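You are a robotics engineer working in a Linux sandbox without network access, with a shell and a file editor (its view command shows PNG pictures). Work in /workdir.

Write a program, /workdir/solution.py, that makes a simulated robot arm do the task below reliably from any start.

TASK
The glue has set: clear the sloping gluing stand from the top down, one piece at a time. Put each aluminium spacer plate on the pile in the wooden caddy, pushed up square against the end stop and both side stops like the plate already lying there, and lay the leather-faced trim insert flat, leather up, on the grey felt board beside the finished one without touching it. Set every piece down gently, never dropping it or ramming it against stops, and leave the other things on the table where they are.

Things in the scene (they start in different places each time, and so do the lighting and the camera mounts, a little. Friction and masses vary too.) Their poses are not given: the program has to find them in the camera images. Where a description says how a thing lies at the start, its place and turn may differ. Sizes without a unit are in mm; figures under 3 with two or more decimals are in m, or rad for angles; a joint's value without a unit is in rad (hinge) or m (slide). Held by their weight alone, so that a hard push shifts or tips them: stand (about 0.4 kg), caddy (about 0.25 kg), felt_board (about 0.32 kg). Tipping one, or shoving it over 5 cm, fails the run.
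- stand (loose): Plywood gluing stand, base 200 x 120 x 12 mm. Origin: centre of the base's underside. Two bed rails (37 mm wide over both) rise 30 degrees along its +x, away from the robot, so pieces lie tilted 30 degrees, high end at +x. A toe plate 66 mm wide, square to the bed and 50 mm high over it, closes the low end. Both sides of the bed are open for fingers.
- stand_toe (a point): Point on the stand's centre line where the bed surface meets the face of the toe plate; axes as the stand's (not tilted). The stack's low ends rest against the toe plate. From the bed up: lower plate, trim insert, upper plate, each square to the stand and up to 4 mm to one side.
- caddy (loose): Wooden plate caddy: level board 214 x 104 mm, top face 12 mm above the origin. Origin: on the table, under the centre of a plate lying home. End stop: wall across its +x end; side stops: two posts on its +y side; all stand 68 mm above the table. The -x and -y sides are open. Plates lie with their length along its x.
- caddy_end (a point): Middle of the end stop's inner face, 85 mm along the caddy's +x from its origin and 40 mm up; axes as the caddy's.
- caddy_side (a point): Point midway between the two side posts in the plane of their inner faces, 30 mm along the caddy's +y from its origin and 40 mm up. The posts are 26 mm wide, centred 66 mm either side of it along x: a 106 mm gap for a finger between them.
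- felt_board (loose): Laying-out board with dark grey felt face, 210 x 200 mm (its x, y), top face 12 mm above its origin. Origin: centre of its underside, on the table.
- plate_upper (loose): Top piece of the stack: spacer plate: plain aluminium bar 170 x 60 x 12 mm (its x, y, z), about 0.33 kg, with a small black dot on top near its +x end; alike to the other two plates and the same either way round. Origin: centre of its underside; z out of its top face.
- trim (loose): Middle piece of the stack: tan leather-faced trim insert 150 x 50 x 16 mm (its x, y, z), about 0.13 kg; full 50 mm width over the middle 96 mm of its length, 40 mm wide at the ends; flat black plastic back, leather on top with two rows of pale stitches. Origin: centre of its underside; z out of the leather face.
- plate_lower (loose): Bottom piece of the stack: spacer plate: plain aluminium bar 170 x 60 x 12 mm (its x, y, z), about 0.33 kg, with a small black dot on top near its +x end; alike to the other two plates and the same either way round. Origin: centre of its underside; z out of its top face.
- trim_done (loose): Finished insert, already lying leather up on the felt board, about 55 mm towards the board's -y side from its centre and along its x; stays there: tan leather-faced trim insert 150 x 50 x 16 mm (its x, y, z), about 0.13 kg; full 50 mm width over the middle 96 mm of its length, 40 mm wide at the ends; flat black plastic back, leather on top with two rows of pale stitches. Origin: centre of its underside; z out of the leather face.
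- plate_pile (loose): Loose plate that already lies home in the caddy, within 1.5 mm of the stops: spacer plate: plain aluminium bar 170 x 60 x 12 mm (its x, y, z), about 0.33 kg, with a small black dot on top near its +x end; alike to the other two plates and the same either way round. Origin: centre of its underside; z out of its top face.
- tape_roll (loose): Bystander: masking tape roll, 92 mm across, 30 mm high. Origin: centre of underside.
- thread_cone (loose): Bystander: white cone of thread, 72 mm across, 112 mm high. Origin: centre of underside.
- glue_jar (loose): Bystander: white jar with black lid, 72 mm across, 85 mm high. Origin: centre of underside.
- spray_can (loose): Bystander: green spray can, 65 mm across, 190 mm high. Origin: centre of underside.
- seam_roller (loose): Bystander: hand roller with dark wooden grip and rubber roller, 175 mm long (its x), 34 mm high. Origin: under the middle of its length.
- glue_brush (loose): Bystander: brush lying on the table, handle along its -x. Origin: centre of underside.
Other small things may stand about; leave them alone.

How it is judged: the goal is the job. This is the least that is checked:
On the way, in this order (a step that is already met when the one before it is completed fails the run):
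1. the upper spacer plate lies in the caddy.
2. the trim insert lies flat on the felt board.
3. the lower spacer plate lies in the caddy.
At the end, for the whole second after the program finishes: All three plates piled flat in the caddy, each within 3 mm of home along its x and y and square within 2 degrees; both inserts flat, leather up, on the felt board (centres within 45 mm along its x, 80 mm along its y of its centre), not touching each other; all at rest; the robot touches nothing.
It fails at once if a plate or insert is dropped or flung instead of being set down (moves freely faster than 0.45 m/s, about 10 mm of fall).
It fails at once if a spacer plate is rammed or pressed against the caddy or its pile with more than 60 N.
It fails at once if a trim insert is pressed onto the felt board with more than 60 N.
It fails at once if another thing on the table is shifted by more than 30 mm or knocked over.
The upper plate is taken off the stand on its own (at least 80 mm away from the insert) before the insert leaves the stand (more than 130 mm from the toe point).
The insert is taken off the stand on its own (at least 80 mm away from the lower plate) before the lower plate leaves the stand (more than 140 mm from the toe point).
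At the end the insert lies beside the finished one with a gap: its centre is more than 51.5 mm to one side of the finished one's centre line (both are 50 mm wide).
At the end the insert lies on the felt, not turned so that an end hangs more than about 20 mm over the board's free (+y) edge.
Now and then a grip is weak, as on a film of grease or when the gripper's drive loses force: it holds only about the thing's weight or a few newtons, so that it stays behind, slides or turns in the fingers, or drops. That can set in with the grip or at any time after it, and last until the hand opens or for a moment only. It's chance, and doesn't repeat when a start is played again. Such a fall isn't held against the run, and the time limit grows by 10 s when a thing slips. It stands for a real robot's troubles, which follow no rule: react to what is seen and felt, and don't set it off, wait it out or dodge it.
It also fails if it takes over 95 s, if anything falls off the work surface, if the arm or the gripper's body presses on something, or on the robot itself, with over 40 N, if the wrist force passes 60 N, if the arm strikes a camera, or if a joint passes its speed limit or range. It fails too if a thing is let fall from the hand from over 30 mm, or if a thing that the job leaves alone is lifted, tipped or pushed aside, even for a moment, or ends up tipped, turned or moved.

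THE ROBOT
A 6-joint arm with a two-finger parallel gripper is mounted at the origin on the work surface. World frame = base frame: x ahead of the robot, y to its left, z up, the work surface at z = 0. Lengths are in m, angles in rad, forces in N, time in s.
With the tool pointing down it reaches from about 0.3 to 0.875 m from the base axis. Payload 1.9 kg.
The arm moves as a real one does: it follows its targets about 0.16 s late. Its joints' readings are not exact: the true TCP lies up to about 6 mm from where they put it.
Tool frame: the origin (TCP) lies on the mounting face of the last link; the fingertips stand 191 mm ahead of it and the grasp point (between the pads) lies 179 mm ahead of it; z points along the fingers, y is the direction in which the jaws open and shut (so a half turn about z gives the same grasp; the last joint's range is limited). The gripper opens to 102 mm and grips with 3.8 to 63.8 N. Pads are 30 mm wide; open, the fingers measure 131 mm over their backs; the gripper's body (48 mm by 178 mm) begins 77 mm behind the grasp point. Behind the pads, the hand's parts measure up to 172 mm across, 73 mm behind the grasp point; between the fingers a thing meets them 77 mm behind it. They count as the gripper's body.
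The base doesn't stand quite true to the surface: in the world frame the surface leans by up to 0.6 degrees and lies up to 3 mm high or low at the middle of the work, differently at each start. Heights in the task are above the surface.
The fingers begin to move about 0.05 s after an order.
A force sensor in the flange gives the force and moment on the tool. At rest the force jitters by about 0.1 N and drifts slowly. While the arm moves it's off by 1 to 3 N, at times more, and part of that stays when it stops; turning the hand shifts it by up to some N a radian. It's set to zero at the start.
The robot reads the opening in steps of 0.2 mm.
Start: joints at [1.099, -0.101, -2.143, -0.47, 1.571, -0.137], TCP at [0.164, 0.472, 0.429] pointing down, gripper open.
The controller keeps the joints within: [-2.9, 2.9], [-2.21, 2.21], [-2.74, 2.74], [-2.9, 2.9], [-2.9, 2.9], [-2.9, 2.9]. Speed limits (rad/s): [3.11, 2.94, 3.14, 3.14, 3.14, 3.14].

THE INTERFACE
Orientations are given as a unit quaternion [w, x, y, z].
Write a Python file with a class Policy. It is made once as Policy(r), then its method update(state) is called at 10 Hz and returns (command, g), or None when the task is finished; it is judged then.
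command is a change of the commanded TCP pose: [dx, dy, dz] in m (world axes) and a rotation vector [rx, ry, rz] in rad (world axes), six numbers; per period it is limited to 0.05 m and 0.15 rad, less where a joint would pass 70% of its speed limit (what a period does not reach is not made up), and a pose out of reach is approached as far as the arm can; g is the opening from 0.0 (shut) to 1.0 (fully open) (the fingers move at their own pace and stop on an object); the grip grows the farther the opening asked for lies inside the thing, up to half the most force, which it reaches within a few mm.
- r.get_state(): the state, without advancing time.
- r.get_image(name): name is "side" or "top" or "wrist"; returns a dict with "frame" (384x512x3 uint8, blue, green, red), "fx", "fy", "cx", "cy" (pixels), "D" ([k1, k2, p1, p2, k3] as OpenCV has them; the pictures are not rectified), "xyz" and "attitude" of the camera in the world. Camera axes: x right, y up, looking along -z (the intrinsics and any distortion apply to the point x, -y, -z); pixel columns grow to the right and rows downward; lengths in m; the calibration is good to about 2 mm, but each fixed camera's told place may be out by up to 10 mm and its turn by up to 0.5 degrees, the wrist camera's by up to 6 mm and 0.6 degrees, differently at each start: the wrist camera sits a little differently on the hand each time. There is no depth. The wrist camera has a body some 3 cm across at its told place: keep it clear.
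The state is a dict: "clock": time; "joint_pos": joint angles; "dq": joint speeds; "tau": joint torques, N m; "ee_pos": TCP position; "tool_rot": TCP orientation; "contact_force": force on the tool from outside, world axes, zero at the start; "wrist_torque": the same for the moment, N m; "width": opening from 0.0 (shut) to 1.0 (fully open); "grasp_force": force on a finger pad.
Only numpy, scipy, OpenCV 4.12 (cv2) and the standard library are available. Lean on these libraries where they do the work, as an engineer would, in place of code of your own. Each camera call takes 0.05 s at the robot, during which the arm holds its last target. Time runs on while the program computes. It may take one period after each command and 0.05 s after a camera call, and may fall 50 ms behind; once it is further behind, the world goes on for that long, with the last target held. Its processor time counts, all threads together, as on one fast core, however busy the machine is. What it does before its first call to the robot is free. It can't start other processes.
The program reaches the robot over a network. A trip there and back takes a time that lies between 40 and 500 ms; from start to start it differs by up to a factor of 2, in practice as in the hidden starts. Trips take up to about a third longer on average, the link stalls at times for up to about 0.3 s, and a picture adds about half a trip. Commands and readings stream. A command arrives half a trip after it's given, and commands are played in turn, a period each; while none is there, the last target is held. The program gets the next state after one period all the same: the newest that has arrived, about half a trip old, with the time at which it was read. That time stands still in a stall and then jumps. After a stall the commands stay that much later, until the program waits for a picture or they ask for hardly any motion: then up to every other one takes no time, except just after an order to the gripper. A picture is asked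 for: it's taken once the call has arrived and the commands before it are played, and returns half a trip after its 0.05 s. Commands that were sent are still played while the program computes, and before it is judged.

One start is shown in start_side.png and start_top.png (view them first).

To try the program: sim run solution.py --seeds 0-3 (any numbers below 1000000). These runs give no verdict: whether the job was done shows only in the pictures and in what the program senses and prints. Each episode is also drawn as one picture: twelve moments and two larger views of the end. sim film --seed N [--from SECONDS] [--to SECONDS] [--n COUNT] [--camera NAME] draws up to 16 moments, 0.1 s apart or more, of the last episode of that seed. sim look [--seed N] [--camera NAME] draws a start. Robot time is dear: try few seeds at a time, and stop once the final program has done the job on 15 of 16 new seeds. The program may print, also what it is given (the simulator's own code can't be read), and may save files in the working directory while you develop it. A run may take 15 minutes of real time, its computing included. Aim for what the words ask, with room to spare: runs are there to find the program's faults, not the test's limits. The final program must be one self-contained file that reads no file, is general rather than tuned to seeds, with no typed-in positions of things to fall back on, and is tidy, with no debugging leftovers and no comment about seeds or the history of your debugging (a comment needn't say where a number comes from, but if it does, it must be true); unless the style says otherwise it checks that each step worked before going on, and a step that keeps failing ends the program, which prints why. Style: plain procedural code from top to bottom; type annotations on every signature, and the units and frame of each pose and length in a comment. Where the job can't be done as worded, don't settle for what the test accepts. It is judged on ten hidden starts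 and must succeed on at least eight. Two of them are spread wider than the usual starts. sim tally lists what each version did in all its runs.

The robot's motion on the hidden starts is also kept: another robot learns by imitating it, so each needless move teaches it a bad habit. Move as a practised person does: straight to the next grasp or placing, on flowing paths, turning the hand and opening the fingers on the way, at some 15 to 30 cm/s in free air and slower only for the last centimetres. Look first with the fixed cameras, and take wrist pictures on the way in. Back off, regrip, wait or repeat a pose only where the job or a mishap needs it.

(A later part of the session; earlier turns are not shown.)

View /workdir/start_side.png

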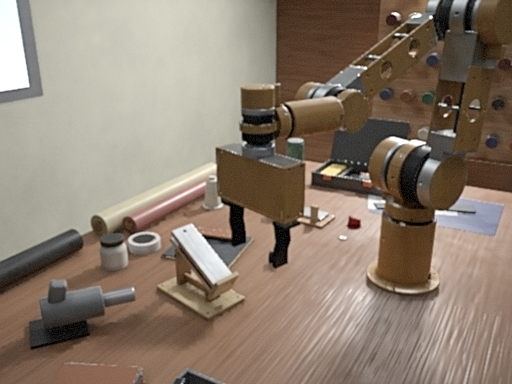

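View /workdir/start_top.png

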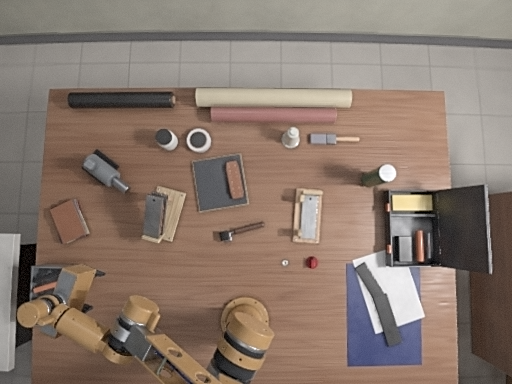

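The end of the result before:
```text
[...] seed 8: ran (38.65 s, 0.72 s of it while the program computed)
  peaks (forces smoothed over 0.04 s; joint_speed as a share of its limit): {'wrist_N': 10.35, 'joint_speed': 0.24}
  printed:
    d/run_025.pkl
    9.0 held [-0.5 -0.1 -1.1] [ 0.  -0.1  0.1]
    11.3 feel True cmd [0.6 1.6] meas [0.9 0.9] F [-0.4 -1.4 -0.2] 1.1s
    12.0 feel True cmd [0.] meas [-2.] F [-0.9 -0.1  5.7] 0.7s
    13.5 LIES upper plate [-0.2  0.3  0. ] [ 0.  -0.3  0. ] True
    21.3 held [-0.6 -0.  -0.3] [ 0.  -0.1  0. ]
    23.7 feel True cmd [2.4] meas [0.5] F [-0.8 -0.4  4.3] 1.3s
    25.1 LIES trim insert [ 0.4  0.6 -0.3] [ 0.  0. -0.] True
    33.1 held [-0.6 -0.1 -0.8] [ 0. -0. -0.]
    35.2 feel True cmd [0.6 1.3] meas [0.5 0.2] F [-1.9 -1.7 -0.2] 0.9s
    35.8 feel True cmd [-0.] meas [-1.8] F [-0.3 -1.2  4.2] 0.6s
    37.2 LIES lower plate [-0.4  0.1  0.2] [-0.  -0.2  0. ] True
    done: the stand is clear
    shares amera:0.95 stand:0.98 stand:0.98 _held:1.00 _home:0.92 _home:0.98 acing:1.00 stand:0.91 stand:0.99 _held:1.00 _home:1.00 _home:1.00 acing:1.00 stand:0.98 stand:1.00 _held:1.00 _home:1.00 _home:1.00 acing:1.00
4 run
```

```bash
cd /workdir; wc -l solution.py; sed -n 1,480p solution.py
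```

```bash
cd /workdir; sed -n '481,$p' solution.py
```

```bash
cd /workdir; cat hooks.py inject.py ed.py; sim tally
```

```text
989 solution.py
"""Clear a sloping gluing stand: the spacer plates go on the pile in the caddy, the trim insert on the felt board.

The top camera finds stand, caddy, felt board and spray can roughly. The wrist camera, placed on the hand by its
sight of the fingers, measures each piece and its destination on the way in. Stops and pile are found by feel.

A pose is a 4 x 4 matrix, lengths in m, that maps a thing's own frame into the frame named beside it.
"""
import itertools
from collections import deque
from dataclasses import dataclass, field
from typing import Any, Generator, NamedTuple, Optional, Sequence

import cv2
import numpy as np
from scipy.optimize import brentq
from scipy.spatial.transform import Rotation

Array = np.ndarray
Steps = Generator[Array, None, Any]   # yields one command each period, then returns its result
MM = 0.001            # m
DEG = np.pi / 180     # rad


class Failure(Exception):
    """The job cannot be carried on."""


class Mishap(Exception):
    """A grip or a placing went wrong and can be tried again."""


# ---------------------------------------------------------------------------------------------------- poses

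def pose(x: float = 0.0, y: float = 0.0, z: float = 0.0, turn: Sequence[float] = (0.0, 0.0, 0.0)) -> Array:
    """Pose from a place (m) and a rotation vector (rad), both in the parent frame."""
    result = np.eye(4)
    result[:3, :3] = cv2.Rodrigues(np.array(turn, float))[0]
    result[:3, 3] = x, y, z
    return result


def poses(places: Array, turns: Array) -> Array:
    """Stack of poses from rows of places (m) and rotation vectors (rad), all in one parent frame."""
    result = np.tile(np.eye(4), (len(places), 1, 1))
    result[:, :3, :3] = Rotation.from_rotvec(turns).as_matrix()
    result[:, :3, 3] = places
    return result


def told_pose(place: Array, quaternion: Array) -> Array:
    """World pose from a place (m) and a quaternion [w, x, y, z], as the robot gives them."""
    return pose(*place, Rotation.from_quat(quaternion, scalar_first=True).as_rotvec())


def inverse(frame: Array) -> Array:
    return np.linalg.inv(frame)


def mapped(frame: Array, points: Array) -> Array:
    """Points (m) given in a frame, in its parent frame."""
    return points @ frame[:3, :3].T + frame[:3, 3]


def turn_of(frame: Array) -> Array:
    """Rotation vector (rad) of a pose, in its parent frame."""
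    return Rotation.from_matrix(frame[:3, :3]).as_rotvec()


def heading(frame: Array) -> float:
    """Direction (rad) of a pose's x axis about its parent's z."""
    return float(np.arctan2(frame[1, 0], frame[0, 0]))


def level_gap(a: Array, b: Array) -> float:
    """Horizontal distance (m) between two world poses."""
    return float(np.linalg.norm(a[:2, 3] - b[:2, 3]))


def grid(*axes: Sequence[float]) -> Array:
    """Every combination of the values on some axes, one to a row."""
    return np.stack([axis.ravel() for axis in np.meshgrid(*axes)], axis=1)


def around(reach: float, step: float) -> Array:
    """Values from -reach to reach, about a step apart (any one unit)."""
    return np.linspace(-reach, reach, 2 * round(reach / step) + 1)


# ---------------------------------------------------------------------------------------------------- models

# Colour cues, each higher just inside an outline than just outside it. They are logarithms of colour ratios,
# which shadows hardly change, or of brightness. METAL is the lightness of what is grey: it sets a plate off from felt too.
GREY, PALE, PINE, TAN, DARK, LIGHT, METAL = range(7)
CUE_STEP = np.float32([0.18, 0.08, 0.08, 0.15, 0.6, 0.25, 18])   # each cue's step across a clear edge


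class Model(NamedTuple):
    """A thing's edges and bulk, in its own frame."""
    points: Array    # (n, 3) along its edges, m
    along: Array     # (n, 3) unit vectors along the edges
    outward: Array   # (n, 3) vectors out of the faces that the edges bound: of unit length, less for tiny faces
    cues: Array      # (n,) colour cue of each point
    solids: Array    # (k, 4, 4) boxes, as maps of the cube [-1, 1]^3, m


def solid(x: Sequence[float], y: Sequence[float], z: Sequence[float]) -> Array:
    """A box between pairs of bounds (mm, the thing's frame), as a map of the cube [-1, 1]^3 (m)."""
    bounds = np.array([x, y, z]) * MM
    return pose(*bounds.mean(axis=1)) @ np.diag([*np.ptp(bounds, axis=1) / 2, 1.0])


def edge_chain(corners: Array, facing: Sequence[float], cue: int, step: float) -> Model:
    """Edges through corners, anticlockwise about the facing direction, sampled every step (mm, the thing's frame)."""
    points, along = [], []
    for start, side in zip(corners, np.diff(corners, axis=0)):
        length = np.linalg.norm(side)
        count = max(1, round(length / step))
        points += [start + side * (k + 0.5) / count for k in range(count)]
        along += [side / length] * count
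    outward = np.cross(along, facing)
    outward /= np.linalg.norm(outward, axis=1, keepdims=True)
    return Model(np.array(points) * MM, np.array(along), outward, np.full(len(points), cue), np.empty((0, 4, 4)))


def outline(corners: Sequence[Sequence[float]], z: float, cue: int, step: float) -> Model:
    """Level anticlockwise polygon at height z, sampled every step (mm, the thing's frame)."""
    return edge_chain(np.array([(x, y, z) for x, y in (*corners, corners[0])], float), (0, 0, 1), cue, step)


def ring(x: float, radius: float, z: float, cue: int) -> Model:
    """Level circle about a point on the x axis, at height z (mm, the thing's frame)."""
    return outline([(x + radius * np.cos(a), radius * np.sin(a)) for a in np.arange(16) * np.pi / 8], z, cue, radius)


def rectangle(x: Sequence[float], y: Sequence[float], z: float, cue: int, step: float) -> Model:
    """Level rectangle between pairs of bounds at height z, sampled every step (mm, the thing's frame)."""
    return outline([(x[0], y[0]), (x[1], y[0]), (x[1], y[1]), (x[0], y[1])], z, cue, step)


def block(x: Sequence[float], y: Sequence[float], z: Sequence[float], cue: int, step: float) -> Model:
    """A box between pairs of bounds, seen by its top face's outline, sampled every step (mm, the thing's frame)."""
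    return rectangle(x, y, z[1], cue, step)._replace(solids=solid(x, y, z)[None])


def placed(frame: Array, model: Model) -> Model:
    """A model moved from its own frame into that frame's parent."""
    turn = frame[:3, :3].T
    return Model(mapped(frame, model.points), model.along @ turn, model.outward @ turn, model.cues,
                 frame @ model.solids)


def joined(*models: Model) -> Model:
    return Model(*(np.concatenate(parts) for parts in zip(*models)))


def picked(model: Model, which: Array) -> Model:
    """A model with some of its edge points only."""
    return Model(*(part[which] for part in model[:4]), model.solids)


def thinned(model: Model, count: int) -> Model:
    """A model with at most count edge points."""
    return picked(model, np.unique(np.linspace(0, len(model.points) - 1, count).astype(int)))


# Sizes in mm, each in its thing's own frame. Those that the task does not state were measured in wrist pictures.
BARE_PLATE = block((-85, 85), (-30, 30), (0, 12), GREY, 4)
PLATE = joined(BARE_PLATE, ring(72.7, 4.7, 12, DARK))
STRAY_PLATE = block((-85, 85), (-30, 30), (0, 12), METAL, 4)   # any way round, on any ground
BARE_TRIM = outline([(75, -20), (75, 20), (48, 25), (-48, 25), (-75, 20), (-75, -20), (-48, -25), (48, -25)],
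                    14.5, TAN, 4)._replace(solids=solid((-72, 72), (-24, 24), (0, 14))[None])
STITCHES = joined(*(rectangle((x - 3.1, x + 3.1), (y - 1.1, y + 1.1), 16, LIGHT, 6)
                    for x, y in grid(around(63, 9), (-12, 12))))
TRIM = joined(BARE_TRIM, STITCHES._replace(outward=0.45 * STITCHES.outward))
STITCH_ROWS = joined(*(rectangle((-66, 66), (y - 6, y + 6), 16, LIGHT, 11) for y in (-12, 12)))   # seen from afar
# The caddy's board always stands out from the table, its stops not always from the board: it gets more of the points.
CADDY = joined(block((-101.9, 111.4), (-47.5, 56.1), (0, 12), PALE, 2.5),
               block((85.5, 99.1), (-40, 35.4), (12, 68), PINE, 3.5),
               block((53.4, 79.3), (30.3, 43.5), (12, 68), PINE, 3),
               block((-78.7, -53.4), (30.3, 43.2), (12, 68), PINE, 3))
FELT = block((-103, 103), (-98, 98), (0, 12), GREY, 8)
BED = pose(-0.0739, 0, 0.0519, (0, -30 * DEG, 0))   # stand frame, m: at the toe point, x up the slope
STAND = joined(block((-100, 100), (-60, 60), (0, 12), PALE, 5),
               placed(BED, block((-11, 0), (-33, 33), (-20, 50), PINE, 4)))
RAILS = BED @ solid((0, 185), (-18.5, 18.5), (-30, 0))   # stand frame, m
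CAN_RADIUS, CAN_HEIGHT = 0.0365, 0.196   # m, with a margin
FINISHED_ON_FELT = pose(0, -0.055, 0.012)   # felt board frame, m


class Piece(NamedTuple):
    name: str
    model: Model
    width: float            # across the jaws, m
    on_stand: Array         # its pose at the start, stand frame, m
    pile: Optional[float]   # height of the pile that it goes on, caddy frame, m; None if it goes on the felt


PIECES = (Piece("upper plate", PLATE, 0.060, BED @ pose(0.085, 0, 0.028), 0.024),
          Piece("trim insert", TRIM, 0.050, BED @ pose(0.075, 0, 0.012), None),
          Piece("lower plate", PLATE, 0.060, BED @ pose(0.085, 0, 0.0), 0.036))

# The hand frame lies between the fingertips: x towards the wrist camera, y along the jaws, z back up the fingers.
HAND = pose(z=0.191, turn=(np.pi, 0, 0))           # tool frame, m
WRIST_CAMERA = np.array([0.085, 0.012, 0.172])     # hand frame, m: about where it sits
BODY = solid((-24, 24), (-89, 89), (85, 191))      # hand frame, m: the gripper's body and finger slides
BODY_SEEN = solid((-24, 24), (-89, 89), (96, 131))   # hand frame, m: the part of it that hides the camera's view


def finger_outline(opening: float) -> Model:
    """Both fingers as the wrist camera sees them at an opening (m), in the hand frame."""
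    # Corners in mm: across the pad, outwards from the pad's face, up from the fingertip.
    back = np.array([(15, 3, 0), (15, 9, 0), (15, 9, 29.4), (15, 15.9, 49.8)])
    pad = np.array([(-11.3, 0, 31), (-12.3, 0, 3.6), (13.5, 0.3, 1.7)])
    parts = []
    for side, chain in itertools.product((1, -1), (back, pad)):
        corners = (chain + (0, opening / MM / 2, 0)) * (1, side, 1)
        to_camera = WRIST_CAMERA / MM - corners.mean(axis=0)
        parts.append(edge_chain(corners[::side], to_camera, DARK, 1.5))
    return joined(*parts)


def finger_solids(opening: float) -> Array:
    """Boxes around the fingers at an opening (m), in the hand frame."""
    pad = opening / MM / 2   # mm
    return np.array([solid((-15, 15), (side * (pad + near), side * (pad + far)), z) for side in (1, -1)
                     for near, far, z in ((0, 9, (0, 31)), (3, 16, (30, 83)), (3, 35, (76, 91)))])


# ---------------------------------------------------------------------------------------------------- vision

GOOD_FIT = 0.45    # least share of a thing's edges that shows it to be where it is expected
CLEAR_FIT = 0.55   # the same for a fixture that a piece is to be lowered into
SURE_FIT = 0.7     # the same for a thing that may lie anywhere


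class View(NamedTuple):
    """An undistorted picture."""
    lens: Array     # 3 x 3 camera matrix, px
    camera: Array   # camera pose in the world (x right, y down, z ahead), m
    cues: Array     # (cue, row, column) colour cues, in units of a clear edge
    lab: Array      # (row, column, 3) CIE Lab colours
    free: Array     # (row, column) 1 where nothing is known to stand in front of the scene


def make_view(image: dict) -> View:
    lens = np.array([[image["fx"], 0, image["cx"]], [0, image["fy"], image["cy"]], [0, 0, 1]])
    frame = cv2.undistort(image["frame"], lens, np.asarray(image["D"]))
    smooth = cv2.GaussianBlur(frame.astype(np.float32), (0, 0), 0.6)
    blue, green, red = cv2.split(cv2.log(smooth + 10))
    lab = cv2.cvtColor(smooth / 255, cv2.COLOR_BGR2Lab)
    metal = ((0.28 + blue - red) / 0.16).clip(0, 1) * lab[..., 0]
    cues = np.stack([blue - red, green - red, 2 * green - red - blue, red - green, -green, blue, metal])
    free = np.zeros(frame.shape[:2], np.uint8)
    free[6:-6, 6:-6] = 1
    camera = told_pose(image["xyz"], image["attitude"]) @ np.diag([1.0, -1.0, -1.0, 1.0])
    return View(lens, camera, cues / CUE_STEP[:, None, None], lab, free)


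def projector(view: View) -> Array:
    """3 x 4 matrix from world points (m) to homogeneous pixels."""
    return view.lens @ inverse(view.camera)[:3]


def pixels(matrix: Array, points: Array) -> Array:
    """Pixel places (column, row) of points (m) under a projection matrix, or under each of a stack of them."""
    rays = np.c_[points, np.ones(len(points))].astype(matrix.dtype) @ matrix.swapaxes(-1, -2)
    return rays[..., :2] / np.maximum(rays[..., 2:], 1e-3)


def lookup(view: View, where: Array) -> tuple[Array, Array]:
    """Row and column indices of pixel places, held within the picture."""
    rows, columns = view.free.shape
    return (where[..., 1] + 0.5).clip(0, rows - 1).astype(int), (where[..., 0] + 0.5).clip(0, columns - 1).astype(int)


def masked(view: View, solids: Array) -> View:
    """The view with the pixels behind some boxes (world, m) ruled out."""
    free = view.free.copy()
    for box in solids:
        corners = pixels(projector(view) @ box, grid((-1, 1), (-1, 1), (-1, 1)))
        hull = cv2.convexHull(np.rint(corners).astype(np.int32))
        cv2.fillConvexPoly(free, hull, 0)
        cv2.polylines(free, [hull], True, 0, 5)
    return view._replace(free=free)


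def unhidden(view: View, model: Model, frame: Array) -> Model:
    """The edges that a thing, at a world pose, shows to the camera."""
    eye = (inverse(frame) @ view.camera)[:3, 3]   # the thing's frame, m
    sight = eye - model.points
    # Wood looks alike on top and side, so its edges count only where the side is turned away.
    side_on = np.sum(sight * model.outward, axis=1) > 0.02 * np.linalg.norm(sight, axis=1)
    hidden = side_on & np.isin(model.cues, (PALE, PINE))
    probes = model.points + model.outward * MM + sight * 0.002
    for to_cube in inverse(model.solids):
        start = mapped(to_cube, probes)
        ray = mapped(to_cube, eye) - start + 1e-9
        enter, leave = (-np.sign(ray) - start) / ray, (np.sign(ray) - start) / ray
        hidden |= np.maximum(enter.max(axis=1), 0) < leave.min(axis=1)
    return picked(model, ~hidden)


def match(view: View, model: Model, frames: Array, band: float) -> Array:
    """For each world pose, how well (up to 1) the colours a band (m) inside and outside the outline fit."""
    matrices = (projector(view) @ frames).astype(np.float32)
    inside, outside = (lookup(view, pixels(matrices, model.points + side * model.outward)) for side in (-band, band))
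    free = view.free[inside] * view.free[outside]
    contrast = np.tanh(view.cues[(model.cues, *inside)] - view.cues[(model.cues, *outside)])
    return (contrast * free).sum(axis=1) / np.maximum(free.sum(axis=1), 0.4 * len(model.points))


def scan(view: View, model: Model, guess: Array, reach: float, swing: float, step: float,
         band: float) -> tuple[Array, Array]:
    """World poses on a grid (m) within a reach (m) and swing (rad) of a guess, in its x-y plane, and their matches."""
    rows = grid(around(reach, step), around(reach, step), [0], [0], [0], around(swing, step / 0.07))
    frames = guess @ poses(rows[:, :3], rows[:, 3:])
    return frames, match(view, thinned(unhidden(view, model, guess), 180), frames, band)


def search(view: View, model: Model, guess: Array, reach: float, swing: float, step: float, band: float) -> Array:
    """The best matching world pose (m) of a scan."""
    frames, scores = scan(view, model, guess, reach, swing, step, band)
    return frames[np.argmax(scores)]


def find_edges(view: View, model: Model, frame: Array, reach: float, by_cue: bool) -> tuple[Array, Array, Array]:
    """For each point of a model at a world pose: the picture's edge within a reach (px), its normal and weight."""
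    matrix = projector(view) @ frame
    centres = pixels(matrix, model.points)
    tangents = pixels(matrix, model.points + model.along * MM) - centres
    normals = tangents[:, ::-1] * (1, -1) / np.linalg.norm(tangents, axis=1, keepdims=True)
    outward = pixels(matrix, model.points + model.outward * MM) - centres
    normals *= np.sign(np.sum(normals * outward, axis=1, keepdims=True))
    offsets = around(reach + 1, 0.5)   # px
    lines = centres[:, None] + normals[:, None] * offsets[:, None]
    if by_cue:   # tells the right edge from its neighbours
        lines[..., 1] += view.free.shape[0] * model.cues[:, None]
        profile = cv2.remap(view.cues.reshape(-1, view.free.shape[1]), np.float32(lines), None, cv2.INTER_LINEAR)
        slope = 3 * (profile[:, :-2] - profile[:, 2:])
    else:   # sharper, as it includes brightness
        profile = cv2.remap(view.lab, np.float32(lines), None, cv2.INTER_LINEAR) * (1, 1.5, 1.5)
        slope = np.linalg.norm(profile[:, :-2] - profile[:, 2:], axis=2) / 5
    inner = slope[:, 1:-1]
    peaks = np.where((inner >= slope[:, :-2]) & (inner >= slope[:, 2:]), inner, 0.0).clip(0)
    best = np.argmax(peaks * np.exp(-0.5 * (offsets[2:-2] / reach) ** 2), axis=1)
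    index = np.arange(len(best))
    before, peak, after = slope[index, best], peaks[index, best], slope[index, best + 2]
    offset = offsets[best + 2] + 0.25 * ((after - before) / np.maximum(2 * peak - before - after, 1e-6)).clip(-1, 1)
    edges = centres + normals * offset[:, None]
    return edges, normals, ((peak - 0.2) / 0.6).clip(0, 1) * view.free[lookup(view, edges)]


def fit(view: View, model: Model, guess: Array, doubt: Sequence[float]) -> tuple[Array, float]:
    """World pose that lays a model on the picture's edges, and the share of edges found, lengthwise or crosswise,
    whichever is less. doubt is the guess's likely error in its own frame: x, y, z in mm, turns about them in degrees."""
    stiffness = 1 / (np.array(doubt) * np.repeat([MM, DEG], 3))
    frame, seen = guess, unhidden(view, model, guess)
    for reach, by_cue, noise in ((7, True, 2), (5, True, 1.2), (3, True, 0.7), (1.5, False, 0.4), (1.5, False, 0.3)):
        edges, normals, weights = find_edges(view, seen, frame, reach, by_cue)
        matrix = projector(view) @ frame
        centres = pixels(matrix, seen.points)
        gaps = misses = np.sum((edges - centres) * normals, axis=1)   # px
        nudged = pixels(matrix @ poses(np.eye(6)[:, :3] * 1e-4, np.eye(6)[:, 3:] * 1e-4), seen.points)
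        slopes = np.sum((nudged - centres) * normals, axis=2).T / 1e-4
        back = inverse(frame) @ guess
        pull = np.r_[back[:3, 3], turn_of(back)] * stiffness
        for _ in range(6):   # least squares, reweighted so that stray edges lose their say
            say = 0.35 * weights / np.hypot(noise, misses)
            change = np.linalg.lstsq(np.r_[slopes * say[:, None], np.diag(stiffness)], np.r_[gaps * say, pull])[0]
            misses = gaps - slopes @ change
        frame = frame @ pose(*change[:3], change[3:])
    cue_edges, _, cue_weights = find_edges(view, seen, frame, 3, True)
    cue_misses = np.linalg.norm(cue_edges - pixels(projector(view) @ frame, seen.points), axis=1)
    found = (weights > 0.2) & (np.abs(misses) < 1.0) | (cue_weights > 0.3) & (cue_misses < 1.8)
    in_sight = view.free[lookup(view, edges)] > 0
    lengthwise = np.abs(seen.along[:, 0]) > 0.7
    return frame, float(min(found[group].sum() / max(in_sight[group].sum(), 10) for group in (lengthwise, ~lengthwise)))


def best_apart(frames: Array, scores: Array, gap: float, count: int) -> list[Array]:
    """The best scoring world poses that lie at least a gap (m) from each other."""
    scores, best = scores.copy(), []
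    for _ in range(count):
        best.append(frames[np.argmax(scores)])
        scores[np.linalg.norm(frames[:, :2, 3] - best[-1][:2, 3], axis=1) < gap] = -np.inf
    return best


def locate(view: View, sought: Model, fitted: Model, guess: Array, reach: float,
           doubt: Sequence[float]) -> tuple[Array, float]:
    """World pose of a fixture within a reach (m) of a guess, and the share of its edges found. Its parallel edges
    can be mistaken for each other, so the few best places of one model are each tried with another."""
    places = best_apart(*scan(view, sought, guess, reach, 6 * DEG, 0.003, 0.003), 0.005, 3)
    fits = [fit(view, fitted, place, doubt) for place in places]
    return max(fits, key=lambda result: result[1] + match(view, unhidden(view, sought, result[0]), result[0][None], 0.002)[0])


def find_fixtures(view: View) -> tuple[Array, Array, Array]:
    """World poses of stand, caddy and felt board, from the top camera's picture."""
    # Each with a point (m, its own frame) in the middle of a grey face: only places that look grey there are tried.
    layouts = ((joined(STAND, placed(PIECES[0].on_stand, BARE_PLATE)), (PIECES[0].on_stand @ pose(z=0.012))[:3, 3]),
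               (joined(CADDY, placed(pose(z=0.012), BARE_PLATE)), (0, 0, 0.024)),
               (joined(FELT, placed(FINISHED_ON_FELT, BARE_TRIM)), (0, 0.01, 0.012)))
    places = grid(np.arange(0.26, 0.86, 0.012), around(0.66, 0.012), [0])   # world, m: the table within reach
    table = np.median(view.cues[GREY][lookup(view, pixels(projector(view), places))])
    greyness = cv2.erode(view.cues[GREY], np.ones((7, 7), np.uint8))
    turns = grid([0], [0], around(56 * DEG, 8 * DEG))
    choices = []
    for model, middle in layouts:
        grey = places[greyness[lookup(view, pixels(projector(view), places + middle))] > 0.7 * table]
        if len(grey) == 0:
            raise Failure("the top camera shows nothing grey on the table")
        frames = poses(np.repeat(grey, len(turns), axis=0), np.tile(turns, (len(grey), 1)))
        rough = best_apart(frames, match(view, thinned(model, 60), frames, 0.012), 0.08, 3)
        fine = [search(view, model, frame, 0.012, 7 * DEG, 0.003, 0.007) for frame in rough]
        choices.append([(match(view, unhidden(view, model, frame), frame[None], 0.007)[0], frame) for frame in fine])
    trios = [trio for trio in itertools.product(*choices)
             if all(level_gap(a[1], b[1]) > 0.1 for a, b in itertools.combinations(trio, 2))]
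    best = max(trios, key=lambda trio: sum(score for score, _ in trio), default=None)
    if best is None or min(score for score, _ in best) < 0.3:
        raise Failure("stand, caddy and felt board are not all to be seen")
    return best[0][1], best[1][1], best[2][1]


def find_can(view: View) -> Array:
    """World pose of the spray can, the only thing tall enough to meet the gripper's body, from the top camera."""
    places = grid(np.arange(0.26, 0.86, 0.005), around(0.7, 0.005), [0])   # world, m
    green = np.minimum(view.cues[PINE] + 0.5 * view.cues[PALE], (62 - view.lab[..., 0]) / 10)
    body = np.mean([np.tanh(green[lookup(view, pixels(projector(view), places + (0, 0, z)))])
                    for z in (0.0, 0.025, 0.05, 0.075)], axis=0)
    likely, lid = np.argsort(body)[-1500:], joined(ring(0, 32.5, 190, LIGHT), ring(0, 32.5, 190, GREY))
    frames = poses(places[likely], 0 * places[likely])
    return frames[np.argmax(body[likely] + match(view, lid, frames, 0.007))]


def fit_stray(view: View, piece: Piece, guess: Array, reach: float) -> tuple[Array, float]:
    """World pose of a piece that lies within a reach (m) of a guess, maybe tilted, and how sure (up to 1) that is."""
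    # The model, the part that must stand out from its ground, and the bands (m) for ranking fits and for that contrast.
    model, telltale, fine, wide = ((TRIM, STITCHES, 0.003, 0.0012) if piece.pile is None else
                                   (STRAY_PLATE, STRAY_PLATE, 0.0015, 0.004))
    flat = search(view, model, guess, reach, 8 * DEG, 0.002, 0.003)
    rows = grid(around(0.004, 0.004), around(0.002, 0.002), around(0.016, 0.008),
                around(12 * DEG, 12 * DEG), around(24 * DEG, 6 * DEG), around(2 * DEG, 2 * DEG))
    frames = flat @ poses(rows[:, :3], rows[:, 3:])
    tilted = frames[np.argmax(match(view, thinned(model, 100), frames, 0.002))]
    towards = view.camera[:3, 3] - flat[:3, 3]
    towards *= 0.012 / (towards @ flat[:3, 2])   # world, m: one layer nearer to the camera along its line of sight
    tight, loose = (3, 3, 3, 0.5, 0.5, 3), (5, 5, 8, 4, 6, 4)
    fits = []
    # A piece most often lies as guessed, so the freer fits must do better by a margin.
    for frame, doubt, margin in ((flat, tight, 0), (pose(*towards) @ flat, tight, 0), (pose(*-towards) @ flat, tight, 0),
                                 (flat, loose, 0.015), (tilted, loose, 0.015)):
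        for _ in range(2):
            frame, share = fit(view, model, search(view, model, frame, 0.01, 0, 1.25 * MM, 0.002), doubt)
        fits.append((float(match(view, model, frame[None], fine)[0]) - margin, frame, share))
    _, frame, share = max(fits, key=lambda result: result[0])
    in_sight = view.free[lookup(view, pixels(projector(view) @ frame, model.points))].mean()
    contrast = match(view, telltale, frame[None], wide)
    return frame, float(min(share, contrast[0] + 0.2, in_sight / 0.9))


def find_strays(view: View, piece: Piece, planes: Sequence[Array]) -> list[tuple[Array, float]]:
    """World poses of things like a piece that lie about in the x-y planes of some world poses (m), near their
    origins, each with how sure (up to 1) it is, the surest first."""
    if piece.pile is None:   # leather is much the colour of the table, so the insert is told by its stitches
        cues = view.cues.copy()
        stitches = cv2.morphologyEx(cues[LIGHT], cv2.MORPH_TOPHAT, np.ones((5, 5), np.uint8))
        cues[LIGHT] = cv2.blur(cv2.dilate(stitches, np.ones((3, 3), np.uint8)), (5, 5))
        rough_view, rough_model = view._replace(cues=cues), STITCH_ROWS
        promise = cv2.blur(cues[LIGHT].clip(0, 1.5) * (view.cues[TAN] > 0.7), (25, 25))
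    else:
        rough_view, rough_model = view, thinned(STRAY_PLATE, 56)
        promise = cv2.blur(view.cues[METAL].clip(0, 3.6) * view.free, (31, 31))
    turns = grid([0], [0], np.arange(-90, 90, 5) * DEG)
    found = []
    for plane in planes:
        places = grid(around(0.2, 0.005), around(0.25, 0.005), [0])   # the plane's frame, m
        where = lookup(view, pixels(projector(view) @ plane, places))
        places = places[np.argsort(promise[where] * view.free[where])[-900:]]
        frames = plane @ poses(np.repeat(places, len(turns), axis=0), np.tile(turns, (len(places), 1)))
```

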